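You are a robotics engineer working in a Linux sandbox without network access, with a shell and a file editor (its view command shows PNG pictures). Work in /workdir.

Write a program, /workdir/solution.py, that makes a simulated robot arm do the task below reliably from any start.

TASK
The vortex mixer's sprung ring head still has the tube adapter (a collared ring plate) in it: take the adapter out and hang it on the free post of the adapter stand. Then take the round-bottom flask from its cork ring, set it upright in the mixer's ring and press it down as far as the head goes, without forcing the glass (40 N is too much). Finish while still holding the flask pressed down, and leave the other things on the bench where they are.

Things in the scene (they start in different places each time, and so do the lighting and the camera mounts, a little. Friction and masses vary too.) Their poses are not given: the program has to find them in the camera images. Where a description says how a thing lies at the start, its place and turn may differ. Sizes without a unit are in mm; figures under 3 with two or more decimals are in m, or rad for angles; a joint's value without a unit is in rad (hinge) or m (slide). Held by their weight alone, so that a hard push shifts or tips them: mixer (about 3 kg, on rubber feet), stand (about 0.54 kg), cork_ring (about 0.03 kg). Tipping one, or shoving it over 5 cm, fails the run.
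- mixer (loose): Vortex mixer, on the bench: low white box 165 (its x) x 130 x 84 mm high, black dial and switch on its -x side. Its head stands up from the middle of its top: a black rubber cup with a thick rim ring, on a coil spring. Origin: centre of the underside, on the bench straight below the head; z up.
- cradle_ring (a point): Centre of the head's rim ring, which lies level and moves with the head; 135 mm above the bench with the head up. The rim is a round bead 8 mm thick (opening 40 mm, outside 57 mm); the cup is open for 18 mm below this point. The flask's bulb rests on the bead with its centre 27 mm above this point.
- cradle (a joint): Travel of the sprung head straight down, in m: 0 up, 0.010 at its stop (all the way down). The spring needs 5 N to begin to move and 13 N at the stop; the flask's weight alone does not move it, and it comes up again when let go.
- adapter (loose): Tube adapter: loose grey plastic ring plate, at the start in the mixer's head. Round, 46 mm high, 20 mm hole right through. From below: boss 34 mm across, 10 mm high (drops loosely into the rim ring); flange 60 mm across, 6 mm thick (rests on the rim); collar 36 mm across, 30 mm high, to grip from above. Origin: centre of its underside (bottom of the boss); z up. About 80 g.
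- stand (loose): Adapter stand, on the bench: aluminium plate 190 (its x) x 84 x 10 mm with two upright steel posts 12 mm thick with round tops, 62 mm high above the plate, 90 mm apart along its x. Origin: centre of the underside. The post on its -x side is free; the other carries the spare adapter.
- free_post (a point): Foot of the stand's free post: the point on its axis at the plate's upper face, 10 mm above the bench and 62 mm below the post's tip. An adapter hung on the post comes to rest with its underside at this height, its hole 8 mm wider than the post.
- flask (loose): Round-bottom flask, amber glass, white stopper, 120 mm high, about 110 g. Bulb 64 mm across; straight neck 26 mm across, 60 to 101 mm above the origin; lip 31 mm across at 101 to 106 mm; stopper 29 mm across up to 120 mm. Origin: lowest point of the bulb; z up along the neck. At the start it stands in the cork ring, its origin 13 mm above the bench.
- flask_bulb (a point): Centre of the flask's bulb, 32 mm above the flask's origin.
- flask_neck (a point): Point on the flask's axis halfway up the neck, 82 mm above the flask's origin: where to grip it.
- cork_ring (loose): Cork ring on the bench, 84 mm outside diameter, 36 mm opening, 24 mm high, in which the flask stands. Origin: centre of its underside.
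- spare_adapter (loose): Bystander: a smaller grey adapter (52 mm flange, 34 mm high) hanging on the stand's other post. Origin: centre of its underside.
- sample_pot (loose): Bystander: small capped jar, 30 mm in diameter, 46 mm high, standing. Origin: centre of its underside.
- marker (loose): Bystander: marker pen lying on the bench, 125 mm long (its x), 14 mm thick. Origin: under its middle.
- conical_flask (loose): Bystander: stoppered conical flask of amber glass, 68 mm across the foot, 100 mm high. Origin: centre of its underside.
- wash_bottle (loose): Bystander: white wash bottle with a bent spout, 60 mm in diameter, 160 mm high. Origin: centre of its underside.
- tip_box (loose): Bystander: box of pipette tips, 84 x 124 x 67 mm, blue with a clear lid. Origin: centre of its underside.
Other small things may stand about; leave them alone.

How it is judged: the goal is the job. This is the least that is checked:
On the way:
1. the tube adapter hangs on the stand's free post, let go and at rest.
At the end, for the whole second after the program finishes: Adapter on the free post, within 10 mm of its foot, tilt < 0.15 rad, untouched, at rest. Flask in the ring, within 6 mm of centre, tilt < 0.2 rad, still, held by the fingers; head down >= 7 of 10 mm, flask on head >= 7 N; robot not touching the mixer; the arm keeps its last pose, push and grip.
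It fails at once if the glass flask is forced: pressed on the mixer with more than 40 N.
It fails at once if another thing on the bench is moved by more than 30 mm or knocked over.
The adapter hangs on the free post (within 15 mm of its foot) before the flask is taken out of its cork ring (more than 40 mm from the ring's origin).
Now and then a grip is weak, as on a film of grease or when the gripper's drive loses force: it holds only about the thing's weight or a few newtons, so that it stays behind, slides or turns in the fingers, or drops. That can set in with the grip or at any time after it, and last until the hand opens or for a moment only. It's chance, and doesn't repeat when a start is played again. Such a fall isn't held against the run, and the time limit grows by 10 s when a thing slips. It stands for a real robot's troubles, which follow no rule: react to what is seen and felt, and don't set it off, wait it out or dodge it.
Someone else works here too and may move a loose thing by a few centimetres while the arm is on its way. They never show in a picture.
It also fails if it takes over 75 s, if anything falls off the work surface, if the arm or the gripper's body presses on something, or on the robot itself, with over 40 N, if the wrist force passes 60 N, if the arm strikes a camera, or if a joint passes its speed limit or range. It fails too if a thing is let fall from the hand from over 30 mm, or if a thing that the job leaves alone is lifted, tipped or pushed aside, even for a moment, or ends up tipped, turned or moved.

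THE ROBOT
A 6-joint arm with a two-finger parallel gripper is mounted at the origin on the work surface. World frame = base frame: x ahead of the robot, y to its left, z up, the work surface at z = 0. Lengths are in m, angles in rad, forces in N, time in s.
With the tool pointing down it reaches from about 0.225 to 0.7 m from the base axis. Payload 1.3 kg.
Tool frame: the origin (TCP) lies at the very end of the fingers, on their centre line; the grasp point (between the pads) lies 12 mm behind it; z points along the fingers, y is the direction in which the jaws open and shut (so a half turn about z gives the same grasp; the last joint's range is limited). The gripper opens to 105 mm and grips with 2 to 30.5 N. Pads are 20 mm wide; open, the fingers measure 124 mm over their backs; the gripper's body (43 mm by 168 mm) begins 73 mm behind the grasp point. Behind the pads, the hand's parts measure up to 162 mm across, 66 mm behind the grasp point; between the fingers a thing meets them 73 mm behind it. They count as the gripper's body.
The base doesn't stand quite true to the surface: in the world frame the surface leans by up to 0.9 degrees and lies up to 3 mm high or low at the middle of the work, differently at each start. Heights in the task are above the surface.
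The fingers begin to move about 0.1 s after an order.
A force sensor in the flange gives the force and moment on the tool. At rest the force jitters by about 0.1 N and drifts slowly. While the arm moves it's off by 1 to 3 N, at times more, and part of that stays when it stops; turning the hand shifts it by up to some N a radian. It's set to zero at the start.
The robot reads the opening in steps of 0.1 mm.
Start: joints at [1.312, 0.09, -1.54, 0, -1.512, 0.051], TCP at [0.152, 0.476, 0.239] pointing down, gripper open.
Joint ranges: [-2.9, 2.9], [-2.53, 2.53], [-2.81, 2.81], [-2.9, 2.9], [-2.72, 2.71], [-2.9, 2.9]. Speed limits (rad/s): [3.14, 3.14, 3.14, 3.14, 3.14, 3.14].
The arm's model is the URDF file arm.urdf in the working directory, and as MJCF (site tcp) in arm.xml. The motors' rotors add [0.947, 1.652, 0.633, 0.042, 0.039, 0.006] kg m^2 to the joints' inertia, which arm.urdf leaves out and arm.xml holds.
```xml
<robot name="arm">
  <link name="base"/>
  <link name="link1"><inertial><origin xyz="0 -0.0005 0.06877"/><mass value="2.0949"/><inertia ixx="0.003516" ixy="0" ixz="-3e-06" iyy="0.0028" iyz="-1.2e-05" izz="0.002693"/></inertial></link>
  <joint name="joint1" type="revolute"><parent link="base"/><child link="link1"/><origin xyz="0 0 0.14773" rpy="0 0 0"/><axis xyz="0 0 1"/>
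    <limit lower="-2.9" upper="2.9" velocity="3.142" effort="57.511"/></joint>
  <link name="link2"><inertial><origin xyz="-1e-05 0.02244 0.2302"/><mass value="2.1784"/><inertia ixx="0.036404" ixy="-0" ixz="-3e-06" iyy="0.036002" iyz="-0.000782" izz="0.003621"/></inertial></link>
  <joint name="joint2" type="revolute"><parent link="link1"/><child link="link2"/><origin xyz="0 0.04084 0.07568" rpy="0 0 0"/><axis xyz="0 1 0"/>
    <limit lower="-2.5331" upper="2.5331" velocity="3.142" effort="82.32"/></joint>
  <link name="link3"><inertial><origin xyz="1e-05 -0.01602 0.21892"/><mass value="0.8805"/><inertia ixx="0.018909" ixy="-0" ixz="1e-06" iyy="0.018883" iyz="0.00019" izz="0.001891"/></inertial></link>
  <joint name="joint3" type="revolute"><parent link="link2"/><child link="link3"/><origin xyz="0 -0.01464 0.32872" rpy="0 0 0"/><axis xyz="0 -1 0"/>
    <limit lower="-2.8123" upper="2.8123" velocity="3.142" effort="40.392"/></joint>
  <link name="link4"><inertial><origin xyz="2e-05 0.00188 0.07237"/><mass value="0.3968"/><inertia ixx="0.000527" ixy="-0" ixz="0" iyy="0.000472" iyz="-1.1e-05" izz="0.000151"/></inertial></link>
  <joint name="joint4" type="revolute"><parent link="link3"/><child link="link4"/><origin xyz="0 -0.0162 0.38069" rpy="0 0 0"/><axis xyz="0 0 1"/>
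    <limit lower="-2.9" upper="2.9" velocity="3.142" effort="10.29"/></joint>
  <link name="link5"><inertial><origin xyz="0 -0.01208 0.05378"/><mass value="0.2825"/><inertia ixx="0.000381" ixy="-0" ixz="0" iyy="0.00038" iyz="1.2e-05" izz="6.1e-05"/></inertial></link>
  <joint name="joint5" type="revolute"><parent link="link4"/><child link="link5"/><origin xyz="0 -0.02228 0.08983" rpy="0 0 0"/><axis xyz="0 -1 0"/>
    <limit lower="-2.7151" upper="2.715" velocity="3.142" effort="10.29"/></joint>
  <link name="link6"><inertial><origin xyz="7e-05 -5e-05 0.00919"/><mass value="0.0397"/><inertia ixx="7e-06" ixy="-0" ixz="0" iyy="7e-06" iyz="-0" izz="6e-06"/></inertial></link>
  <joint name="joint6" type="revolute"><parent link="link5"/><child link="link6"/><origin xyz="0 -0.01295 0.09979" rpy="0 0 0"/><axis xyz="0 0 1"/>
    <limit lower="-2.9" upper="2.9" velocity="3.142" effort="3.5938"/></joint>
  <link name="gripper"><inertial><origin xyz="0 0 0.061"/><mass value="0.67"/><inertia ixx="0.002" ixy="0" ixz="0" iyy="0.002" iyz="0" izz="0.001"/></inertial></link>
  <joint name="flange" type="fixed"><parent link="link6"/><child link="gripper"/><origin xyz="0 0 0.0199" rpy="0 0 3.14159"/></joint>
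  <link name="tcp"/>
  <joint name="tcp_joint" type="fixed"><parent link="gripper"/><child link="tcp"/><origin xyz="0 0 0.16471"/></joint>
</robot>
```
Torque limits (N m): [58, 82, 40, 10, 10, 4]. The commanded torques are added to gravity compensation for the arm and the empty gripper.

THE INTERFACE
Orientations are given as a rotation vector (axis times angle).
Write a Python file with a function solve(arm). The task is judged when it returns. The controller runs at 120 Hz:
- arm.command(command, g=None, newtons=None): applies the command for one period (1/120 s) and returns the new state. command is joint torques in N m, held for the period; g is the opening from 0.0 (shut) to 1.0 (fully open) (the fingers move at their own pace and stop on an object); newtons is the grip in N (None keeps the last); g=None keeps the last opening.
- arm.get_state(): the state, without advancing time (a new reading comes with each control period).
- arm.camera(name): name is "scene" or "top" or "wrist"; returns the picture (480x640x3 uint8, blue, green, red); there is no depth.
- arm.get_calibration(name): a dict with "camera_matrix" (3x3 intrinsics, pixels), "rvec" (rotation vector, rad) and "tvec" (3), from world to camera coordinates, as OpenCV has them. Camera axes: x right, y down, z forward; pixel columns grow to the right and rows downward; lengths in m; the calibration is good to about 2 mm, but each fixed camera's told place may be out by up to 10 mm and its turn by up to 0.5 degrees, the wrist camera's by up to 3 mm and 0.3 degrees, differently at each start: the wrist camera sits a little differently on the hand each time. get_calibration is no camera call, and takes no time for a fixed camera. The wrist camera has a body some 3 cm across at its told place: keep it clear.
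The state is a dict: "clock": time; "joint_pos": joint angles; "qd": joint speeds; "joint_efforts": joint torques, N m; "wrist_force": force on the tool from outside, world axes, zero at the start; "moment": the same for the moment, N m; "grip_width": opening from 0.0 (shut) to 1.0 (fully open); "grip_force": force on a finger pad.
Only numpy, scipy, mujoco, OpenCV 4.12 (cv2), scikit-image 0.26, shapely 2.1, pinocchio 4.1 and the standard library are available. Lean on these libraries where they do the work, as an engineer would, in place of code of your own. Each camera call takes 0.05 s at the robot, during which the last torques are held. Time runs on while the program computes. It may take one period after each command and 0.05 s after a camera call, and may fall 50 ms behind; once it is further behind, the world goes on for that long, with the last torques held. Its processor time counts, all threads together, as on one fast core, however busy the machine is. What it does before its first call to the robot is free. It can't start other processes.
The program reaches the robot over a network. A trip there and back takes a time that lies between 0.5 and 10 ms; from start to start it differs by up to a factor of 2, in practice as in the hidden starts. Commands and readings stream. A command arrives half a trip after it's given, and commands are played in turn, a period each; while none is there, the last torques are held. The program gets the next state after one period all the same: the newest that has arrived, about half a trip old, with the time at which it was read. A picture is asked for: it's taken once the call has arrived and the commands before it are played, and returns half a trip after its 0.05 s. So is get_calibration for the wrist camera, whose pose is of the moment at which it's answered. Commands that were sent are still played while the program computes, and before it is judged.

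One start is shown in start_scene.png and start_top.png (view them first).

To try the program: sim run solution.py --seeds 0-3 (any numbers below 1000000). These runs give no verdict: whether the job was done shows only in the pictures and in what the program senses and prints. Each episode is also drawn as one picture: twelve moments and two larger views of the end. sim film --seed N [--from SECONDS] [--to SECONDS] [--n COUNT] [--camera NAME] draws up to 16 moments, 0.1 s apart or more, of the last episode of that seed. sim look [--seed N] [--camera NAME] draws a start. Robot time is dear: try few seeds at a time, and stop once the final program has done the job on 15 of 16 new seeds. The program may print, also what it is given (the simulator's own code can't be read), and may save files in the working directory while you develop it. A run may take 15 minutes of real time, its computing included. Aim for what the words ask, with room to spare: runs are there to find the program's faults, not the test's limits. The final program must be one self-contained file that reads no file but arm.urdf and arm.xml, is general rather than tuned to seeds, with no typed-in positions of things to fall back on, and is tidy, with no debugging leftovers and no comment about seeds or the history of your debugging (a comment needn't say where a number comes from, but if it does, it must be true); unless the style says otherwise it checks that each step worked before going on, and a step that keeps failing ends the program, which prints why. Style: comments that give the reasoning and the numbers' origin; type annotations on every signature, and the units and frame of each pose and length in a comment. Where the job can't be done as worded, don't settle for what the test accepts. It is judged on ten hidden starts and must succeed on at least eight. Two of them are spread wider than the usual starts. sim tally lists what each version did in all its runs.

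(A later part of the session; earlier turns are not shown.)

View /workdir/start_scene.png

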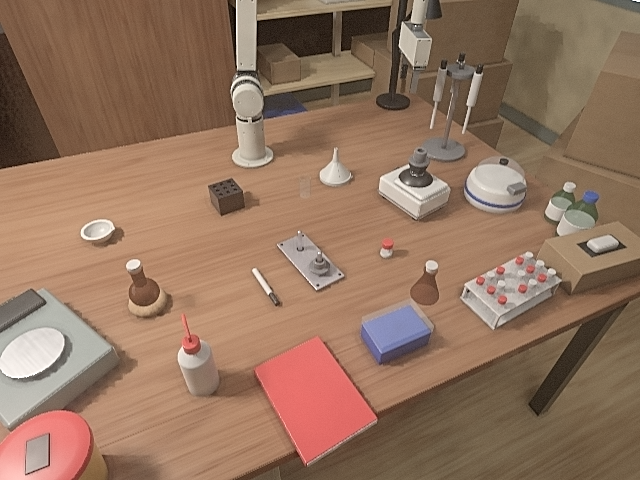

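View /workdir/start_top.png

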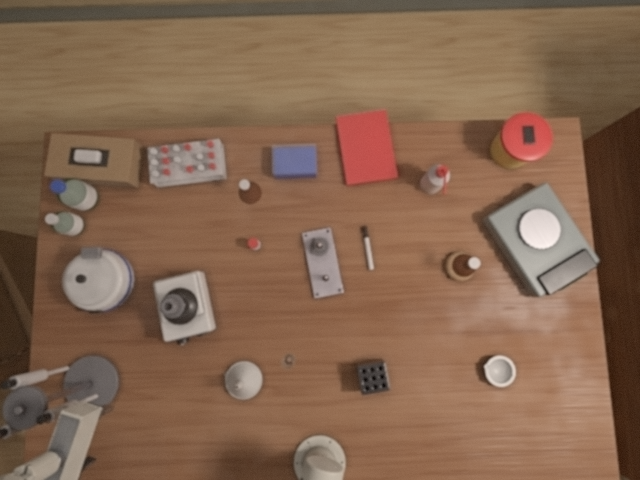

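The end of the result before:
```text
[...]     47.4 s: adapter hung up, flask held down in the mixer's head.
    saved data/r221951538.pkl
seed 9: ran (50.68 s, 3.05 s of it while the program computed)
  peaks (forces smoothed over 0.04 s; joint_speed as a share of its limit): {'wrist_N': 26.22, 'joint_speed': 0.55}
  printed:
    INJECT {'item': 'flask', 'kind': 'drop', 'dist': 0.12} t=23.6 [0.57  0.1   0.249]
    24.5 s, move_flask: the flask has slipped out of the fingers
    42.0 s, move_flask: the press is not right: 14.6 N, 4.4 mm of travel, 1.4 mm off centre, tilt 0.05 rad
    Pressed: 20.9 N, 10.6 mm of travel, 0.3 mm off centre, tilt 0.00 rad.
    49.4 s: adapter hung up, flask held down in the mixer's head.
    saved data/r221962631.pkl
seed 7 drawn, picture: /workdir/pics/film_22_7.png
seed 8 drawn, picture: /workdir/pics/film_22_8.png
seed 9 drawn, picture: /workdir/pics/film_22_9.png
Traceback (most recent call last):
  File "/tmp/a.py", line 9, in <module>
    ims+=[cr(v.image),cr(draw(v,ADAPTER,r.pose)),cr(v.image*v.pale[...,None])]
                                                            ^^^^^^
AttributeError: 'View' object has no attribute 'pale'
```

```bash
cd /workdir; for f in r221964680 r221951538 r221962631; do python dev/show.py data/$f.pkl 16 27 | awk '$1>=16' | cut -c1-150; cp /tmp/m.png /tmp/$f.png; echo; done
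```

View /tmp/r221964680.png

View /tmp/r221951538.png

View /tmp/r221962631.png

```text
17 t=31.0 FLASK sup 0.68 [554.6 146.   38.5] d [ 0.5 -1.5  1.3] axis [ -33.3 -970.6] tool [ 49.3 -30.6 171.5] 
17 t=31.0 FLASK sup 0.52 [582.6 120.2  -8. ] d [-2.2  8.4 -6.9] axis [ 23.2 -78.4] tool [ 71.4   0.4 217.9] 
17 t=31.0 FLASK sup 0.63 [561.1 145.7  36.7] d [-1.2  1.4 -0.5] axis [-228.9 -960.9] tool [ 55.5 -28.9 173.2] 
17 t=31.0 FLASK sup 0.64 [545.5 144.7  39.1] d [-0.6 -1.7  1.9] axis [ 251.7 -929.9] tool [ 40.1 -31.2 170.8] 
17 t=31.0 FLASK sup 0.59 [539.4 142.9  37.5] d [0.9 1.7 0.3] axis [ 446.1 -872.4] tool [ 33.7 -30.6 172.4] 
18 t=34.0 FLASK sup 0.54 [555.7 146.7  43.1] d [1.1 0.7 4.7] axis [ -59.2 -953.3] tool [-83.2  -1.1  50.1] 
18 t=34.0 FLASK sup 0.75 [584.  124.1  40.6] d [ 0.6 -4.1  2.1] axis [-944.8 -246.6] tool [-62.4 -30.2  43.8] 
18 t=34.0 FLASK sup 0.91 [585.2 116.5  39.6] d [ 0.6 -4.   1.2] axis [-982.5  -10.9] tool [-55.1 -31.7  41.6] 
18 t=34.0 FLASK sup 0.54 [555.2 147.6  39.8] d [ 0.5 -2.9  1.3] axis [ -43.6 -980.7] tool [-82.7  -0.6  53.5] 
18 t=34.0 FLASK sup 0.60 [547.1 145.5  43.9] d [ 0.2 -4.3  5.5] axis [ 209.6 -925.4] tool [-82.2   7.4  48.8] 
18 t=34.0 FLASK sup 0.54 [528.7 134.3  41.5] d [ 0.7 -2.8  3. ] axis [ 785.5 -569.8] tool [-70.3  25.5  46.3] 
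19 t=42.2 FLASK sup 0.25 [582.3 116.1  41.3] d [-2.9 -0.4  1.7] axis [-988.5   -9.3] tool [-78.6   0.6  51.3] 
19 t=42.2 FLASK sup 0.53 [547.   61.1  38.7] d [ 4.1  1.6 -1. ] axis [-106.5  970.9] tool [-44.8 -54.5  41.2] 
19 t=42.2 FLASK sup 0.28 [519.  159.7  36.9] d [ 4.9 -1.4 -2.7] axis [-310.9 -926.3] tool [-17.7  44.   33.4] 
19 t=42.2 FLASK sup 0.25 [517.2 153.2  37. ] d [ 2.  -1.5 -2.7] axis [-515.7 -833.6] tool [-16.   37.6  32.7] 
19 t=42.2 FLASK sup 0.34 [531.9 108.2  37.5] d [ 1.5 -0.6 -2.2] axis [ -39.8 -984.6] tool [-30.   -7.5  37.2] 
19 t=42.2 FLASK sup 0.38 [521.1  48.9  39.3] d [-2.1 -1.2 -0.3] axis [-727.4  668.5] tool [-20.8 -66.7  31.5] 
21 t=48.5 FLASK sup 0.96 [476.1 146.6   0.1] d [ 2.1 -1.8  1.3] axis [-30.6  10.5] tool [ 43.1  -1.9 209.8] 
21 t=48.5 FLASK sup 0.59 [496.6 169.9  37.7] d [0.4 1.5 0.5] axis [-671.1 -717.8] tool [ 69.4 -18.1 172.3] 
21 t=48.5 FLASK sup 0.63 [474.7 178.4  37.6] d [0.7 0.8 0.4] axis [  12.8 -983. ] tool [ 51.  -32.7 172.3] 
21 t=48.5 FLASK sup 0.63 [474.1 115.5  37.8] d [0.1 0.7 0.6] axis [ 30.  981.7] tool [ 32.1  27.3 172.2] 
21 t=48.5 FLASK sup 0.60 [482.2 177.4  37.9] d [0.1 0.9 0.7] axis [-221.5 -953.5] tool [ 57.9 -29.5 172. ] 
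22 t=49.7 FLASK sup 0.97 [476.2 146.5   0.1] d [ 0. -0.  0.] axis [-36.5   7.4] tool [  0.3  -0.1 140.1] 
23 t=50.9 FLASK sup 0.93 [476.6 146.8   1.2] d [0.4 0.3 1. ] axis [-38.7   5.5] tool [ 1.   0.  69.1] 
24 t=51.8 FLASK sup 0.95 [476.3 146.5  20.5] d [-0.3 -0.1  0.4] axis [-37.7   9.7] tool [ 0.7  0.1 68.8] 
25 t=54.5 FLASK sup 0.93 [ 499.2 -328.5  179.2] d [ 0.2 -0.1 -0.8] axis [-5.   1.8] tool [ 1.2  0.  69.8] 
25 t=54.5 MIXER sup 1.00 [ 524.  -344.9   -5.1] d [ 0.  -0.1 -0.3] axis [0. 0.] tool [ 32.5   0.1 253.8] 
26 t=55.1 FLASK sup 0.88 [ 524.4 -345.   144.2] d [ 0.3 -0.3 -0.5] axis [-5.3  1.8] tool [ 1.4  0.1 69.8] 
26 t=55.1 MIXER sup 1.00 [ 524.  -344.9   -5.2] d [-0.  -0.1 -0.1] axis [0. 0.] tool [  2.5   0.2 219.2] 
27 t=58.1 FLASK sup 0.91 [ 524.2 -344.9  116.2] d [-0.2  0.7  0.3] axis [ 0.9 -2.3] tool [ 0.6 -0.4 69.1] 
27 t=58.1 MIXER sup 1.00 [ 524.2 -345.    -4.8] d [ 0.2 -0.   0.4] axis [0. 0.] tool [  1.8  -0.5 190.2] 

17 t=27.6 FLASK sup 0.58 [ 512.8 -176.2   35.9] d [-0.6  2.8 -1.4] axis [228.9 953.4] tool [ 20.5  -9.7 174.1] 
17 t=27.6 FLASK sup 0.51 [ 505.  -118.2   36. ] d [-0.8  3.2 -1.3] axis [ 473.5 -856.5] tool [ -6.6 -61.5 174. ] 
17 t=27.6 FLASK sup 0.56 [ 535.4 -173.    36.3] d [-1.7  2.8 -1. ] axis [-477.1  855.3] tool [ 40.7 -20.3 173.7] 
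17 t=27.6 FLASK sup 0.59 [ 512.2 -115.3   35.8] d [-1.2  3.  -1.5] axis [ 249.1 -948.3] tool [ -0.8 -66.7 174.2] 
17 t=27.6 FLASK sup 0.55 [ 521.8 -176.9   35.7] d [ 0.3  3.1 -1.6] axis [-53.1 978.7] tool [ 29.2 -12.  174.2] 
18 t=28.6 FLASK sup 0.55 [ 544.2 -235.9   38.7] d [ 1.5 -0.   1.4] axis [  11.2 -976.9] tool [ 42.1 -18.7 171.4] 
18 t=28.6 FLASK sup 0.44 [ 503.6 -230.8   35.9] d [-0.6 -0.4 -1.4] axis [ 258.8 -942.6] tool [  3.2  -6.  174.2] 
18 t=28.6 FLASK sup 0.58 [ 552.5 -236.6   39.7] d [-0.5  0.3  2.4] axis [-244.9 -952. ] tool [ 49.9 -21.6 170.4] 
18 t=28.6 FLASK sup 0.34 [ 537.2 -240.8   36.6] d [-1.7  0.3 -0.7] axis [301.9 931.4] tool [ 37.8 -11.3 173.5] 
18 t=28.6 FLASK sup 0.33 [ 474.3 -238.3   38.6] d [-0.6 -0.4  1.3] axis [ 490.4 -851.3] tool [-20.1  13.4 171.4] 
19 t=30.7 FLASK sup 0.56 [413.9 278.7 -14.4] d [  3.7   2.4 -13.3] axis [-44.7 -35.7] tool [ 54.8 -11.7 224.4] 
19 t=30.7 FLASK sup 0.61 [413.8 273.1  -6.2] d [  1.5  -0.7 -14.3] axis [-37.9   2.7] tool [ 51.6  -7.  216.1] 
19 t=30.7 FLASK sup 0.37 [434.8 298.7  25.1] d [  0.3   2.5 -12.2] axis [-700.4 -674.8] tool [ 83.2 -17.3 184.9] 
19 t=30.7 FLASK sup 0.42 [428.3 303.7  24.6] d [  2.4   0.3 -12.6] axis [-527.2 -814.8] tool [ 80.3 -25.  185.3] 
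19 t=30.7 FLASK sup 0.39 [435.8 298.3  31.9] d [  1.4   0.4 -14.5] axis [-704.1 -668.2] tool [ 83.8 -16.4 178. ] 
20 t=32.5 MIXER sup 1.00 [525.1  73.3  -3.3] d [-0.1 -0.2 -0.9] axis [0. 0.] tool [ 39.3   0.6 351. ] 
20 t=32.5 FLASK sup 0.53 [520.4  70.3 116.5] d [ -4.6  -2.9 -10.2] axis [13.7 12.9] tool [ 34.5   2.8 231.2] 
20 t=32.5 FLASK sup 0.67 [542.1  76.9 115.4] d [  3.6  -0.9 -11.3] axis [-63.5  -3.8] tool [ 56.9  -0.5 232.3] 
20 t=32.5 FLASK sup 0.72 [511.   75.8 115.7] d [  5.1   0.3 -12.1] axis [196.    5.1] tool [ 25.9  -3.9 232.1] 
20 t=32.5 FLASK sup 0.62 [518.  102.  120.2] d [ 3.   5.2 -7.5] axis [ 139.5 -214.3] tool [ 36.6 -28.9 227.5] 
20 t=32.5 FLASK sup 0.69 [519.5  53.7 116.7] d [  4.5  -0.5 -11. ] axis [124.8 190.5] tool [ 31.1  19.2 231. ] 
20 t=32.5 FLASK sup 0.61 [533.4  47.3 118.7] d [-0.7 -0.  -9. ] axis [  9.1 244.4] tool [ 43.9  27.5 229. ] 
21 t=33.8 FLASK sup 0.26 [507.5  76.8 111.2] d [-3.5  1.  -4.5] axis [188.8   0.7] tool [ -2.6  -1.4 145. ] 
21 t=33.8 FLASK sup 0.56 [518.1  82.1 121. ] d [ 2.1 -0.9  2.8] axis [424.1  16.6] tool [  6.5  -5.4 133.3] 
21 t=33.8 FLASK sup 0.56 [526.8  55.6 120.1] d [ 1.4 -4.   2.3] axis [364.9 201.7] tool [ 11.3  22.1 132.7] 
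21 t=33.8 FLASK sup 0.60 [544.6  84.5 114.6] d [-0.5  1.5 -1. ] axis [209.1  -2. ] tool [ 33.8  -3.8 134.4] 
21 t=33.8 FLASK sup 0.50 [542.7  55.6 119. ] d [-2.5  1.9  2.3] axis [225.7 241.1] tool [ 26.9  24.4 130.7] 
21 t=33.8 FLASK sup 0.50 [525.5  96.2 123.2] d [ 0.1 -3.   5.5] axis [ 387.2 -136.5] tool [ 15.3 -18.3 129.6] 
23 t=38.1 FLASK sup 0.98 [ 521.1 -154.3   -2.2] d [-0.9 -0.5 -1. ] axis [ 9.2 -8.3] tool [ 38.8  -1.3 212.2] 
23 t=38.1 FLASK sup 0.58 [ 538.1 -181.1   35.2] d [ 2.6 -0.1 -1.8] axis [-525.2  827.1] tool [ 62.8  19.5 174.7] 
23 t=38.1 FLASK sup 0.69 [ 531.4 -124.9   35.1] d [ 3.4 -1.4 -1.9] axis [-316.  -927.5] tool [ 40.3 -32.4 174.8] 
23 t=38.1 FLASK sup 0.61 [ 523.9 -185.8   35. ] d [ 4.1 -0.6 -2. ] axis [-82.5 976.9] tool [ 50.5  28.1 174.9] 
23 t=38.1 FLASK sup 0.54 [ 513.  -184.8   35.2] d [-0.9 -0.7 -1.8] axis [260.9 943.9] tool [ 39.7  30.2 174.7] 
24 t=39.5 FLASK sup 1.00 [ 520.8 -153.9   -2.5] d [-0.3  0.4 -0.2] axis [ 4.6 -9.2] tool [ -0.1  -0.1 140.5] 
25 t=40.7 FLASK sup 0.85 [ 521.1 -153.9   -1.3] d [0.3 0.  1.1] axis [ 1.7 -6.8] tool [ 0.6 -0.5 69.1] 
26 t=41.6 FLASK sup 0.84 [ 521.2 -153.8   18.1] d [0.2 0.6 0.6] axis [ 3.1 -7.1] tool [ 0.6 -0.6 68.5] 
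27 t=43.6 FLASK sup 0.89 [495.3  69.5 179.7] d [ 0.1  0.4 -0.3] axis [-2.8 -2.6] tool [ 0.8 -0.6 69.2] 
27 t=43.6 MIXER sup 1.00 [525.2  73.5  -2.7] d [0.1 0.3 0.6] axis [0. 0.] tool [ 32.4  -0.4 251.3] 
28 t=44.3 FLASK sup 0.88 [525.   74.  147.2] d [-0.1  0.3  0. ] axis [ 0.1 -1.8] tool [ 0.6 -0.6 69. ] 
28 t=44.3 MIXER sup 1.00 [525.1  73.6  -2.8] d [-0.1  0.1 -0.1] axis [0. 0.] tool [  1.8  -0.3 219. ] 
29 t=47.2 FLASK sup 0.93 [525.2  74.  118.3] d [-1.2  0.2 -0.2] axis [ 5.2 -2.1] tool [-0.5 -0.8 69.2] 
29 t=47.2 MIXER sup 1.00 [525.1  73.7  -2.5] d [0.  0.1 0.3] axis [0. 0.] tool [ -0.   -0.6 190. ] 

17 t=28.7 FLASK sup 0.93 [ 534.4 -115.3   -2. ] d [-0.7  4.4 -0.9] axis [  7.9 -47.3] tool [ 29.7   6.6 212. ] 
17 t=28.7 FLASK sup 0.46 [ 565.  -109.    36.1] d [ 1.7  0.4 -1.1] axis [-949.3 -242.9] tool [ 58.4  -5.7 173.8] 
17 t=28.7 FLASK sup 0.51 [ 565.6 -117.9   37. ] d [ 1.2 -0.4 -0.3] axis [-969.2   32.3] tool [ 60.8   2.9 173. ] 
17 t=28.7 FLASK sup 0.43 [ 512.5 -139.1   36.1] d [-0.5  0.6 -1.2] axis [689.2 695.8] tool [ 12.9  34.2 173.9] 
17 t=28.7 FLASK sup 0.45 [ 550.3 -143.9   36.1] d [ 1.6  0.7 -1.1] axis [-489.9  848. ] tool [ 50.9  31.5 173.8] 
18 t=30.7 FLASK sup 0.94 [ 534.2 -114.4   -2.8] d [-0.2  0.9 -0.8] axis [  3.7 -43.5] tool [ -0.6  -0.4 141.1] 
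19 t=31.9 FLASK sup 0.90 [ 534.3 -114.6   -1.1] d [ 0.1 -0.2  1.7] axis [  2.6 -41.7] tool [ 0.4 -0.3 68.5] 
20 t=32.8 FLASK sup 0.98 [ 534.5 -114.8   17.9] d [ 0.3 -0.2  0.2] axis [  1.3 -39.6] tool [ 0.8 -0.2 68.4] 
21 t=34.8 FLASK sup 0.56 [ 498.5 -221.2  183.7] d [ 1.5 -2.8  3.7] axis [21.5 -3.2] tool [ 3.   1.9 64.8] 
21 t=34.8 FLASK sup 0.60 [ 498.  -221.4  183. ] d [ 1.  -0.2  9. ] axis [32.2 -4.4] tool [ 2.6  2.2 65.4] 
21 t=34.8 FLASK sup 0.54 [ 498.4 -221.5  182.7] d [ 0.1 -0.4  2.7] axis [17.6  0.8] tool [ 3.   2.2 65.8] 
21 t=34.8 FLASK sup 0.54 [ 496.5 -222.   176.3] d [ 2.4 -2.1  8.3] axis [18.2 -2.1] tool [ 1.6  3.3 72.1] 
21 t=34.8 FLASK sup 0.39 [ 492.4 -218.5  152.8] d [-1.6  1.4 -3.2] axis [1.3 6.4] tool [-3.3  1.8 95.7] 
21 t=34.8 FLASK sup 0.62 [ 500.9 -223.9  177.4] d [-1.  -0.2 -3.2] axis [-113.7   57. ] tool [ 6.3  3.3 71.1] 
21 t=34.8 MIXER sup 1.00 [ 524.5 -230.6   -1.2] d [-0.1  0.1 -0.2] axis [0. 0.] tool [ 32.2  -0.3 249.3] 
22 t=35.9 FLASK sup 0.67 [ 526.4 -233.4  152.1] d [ 2.  -2.8  3.4] axis [17.7 -2.9] tool [ 3.5  1.7 65.1] 
22 t=35.9 FLASK sup 0.62 [ 526.  -233.5  151.6] d [ 1.6 -0.2  8.9] axis [25.6 -3. ] tool [ 3.2  2.  65.6] 
22 t=35.9 FLASK sup 0.61 [ 526.4 -233.6  151.6] d [ 0.7 -0.4  2.8] axis [14.1  0.8] tool [ 3.5  1.9 65.6] 
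22 t=35.9 FLASK sup 0.50 [ 556.4 -243.9  134.5] d [ 5.4  1.1 -0.6] axis [-319.6  138.1] tool [35.3 -0.7 82.5] 
22 t=35.9 FLASK sup 0.37 [ 522.5 -231.7  121.9] d [ 1.   0.3 -2.8] axis [-18.2  11.2] tool [-0.5  1.8 95.3] 
22 t=35.9 FLASK sup 0.44 [ 521.6 -231.3  117.6] d [ 0.3  0.7 -1.1] axis [-15.2   8.7] tool [-1.4  1.8 99.6] 
22 t=35.9 MIXER sup 1.00 [ 524.3 -230.5   -1.1] d [-0.2  0.1  0. ] axis [0. 0.] tool [  1.7  -0.2 218.3] 
23 t=40.5 FLASK sup 0.68 [ 524.  -230.8  129.5] d [-6.   1.9  1.4] axis [ 48.5 -16.4] tool [-2.7  2.4 63.5] 
23 t=40.5 FLASK sup 0.79 [ 555.5 -240.6  136.3] d [0.8 1.9 8.9] axis [-240.9  105.5] tool [30.3 -1.4 57.6] 
23 t=40.5 FLASK sup 0.45 [ 517.4 -227.6   85.4] d [-2.1  0.7  5.1] axis [121.8 -54.8] tool [-11.2   2.3 107.4] 
23 t=40.5 FLASK sup 0.40 [ 552.6 -243.2  119.3] d [-1.5  0.7  3.4] axis [-259.   113.3] tool [28.2  2.3 74.5] 
23 t=40.5 FLASK sup 0.55 [ 522.1 -230.1  129.6] d [0.6 0.2 1.6] axis [101.8 -43.1] tool [-4.7  2.5 63.3] 
23 t=40.5 FLASK sup 0.52 [ 554.2 -242.1  112. ] d [-0.1 -0.3  1.8] axis [-282.3  123.4] tool [29.   0.7 81.8] 
23 t=40.5 MIXER sup 1.00 [ 524.3 -230.5   -1. ] d [-0.  -0.1  0.1] axis [0. 0.] tool [ -5.9   2.6 194. ] 
24 t=43.1 MIXER sup 0.97 [ 524.6 -230.6   -1.2] d [ 0.3 -0.1 -0.2] axis [0. 0.] tool [ 40.3   0.1 349.8] 
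24 t=43.1 FLASK sup 0.93 [ 526.1 -228.7  130.5] d [1.5 1.9 1.7] axis [-15.6 -49.8] tool [ 40.9  -2.3 218.2] 
25 t=43.9 FLASK sup 0.91 [ 525.5 -228.4  128.6] d [-0.6  0.3 -1.9] axis [-22.6 -49.3] tool [ -0.5   0.  142.2] 
26 t=45.1 FLASK sup 0.85 [ 525.5 -228.5  129.5] d [-0.  -0.1  0.9] axis [-25.9 -47.6] tool [ 0.5 -0.3 69.4] 
27 t=46.1 FLASK sup 0.83 [ 525.7 -228.5  149.6] d [0.2 0.2 1.2] axis [-23.5 -50. ] tool [ 0.6 -0.3 68.1] 
28 t=49.2 FLASK sup 0.76 [ 524.6 -230.6  119.8] d [ 0.  -0.1  0.4] axis [ 4.1 -2.6] tool [ 0.6  0.  68.6] 
28 t=49.2 MIXER sup 1.00 [ 524.3 -230.5   -1.1] d [-0.3  0.1  0.1] axis [0. 0.] tool [  1.5   0.  189.5]
```

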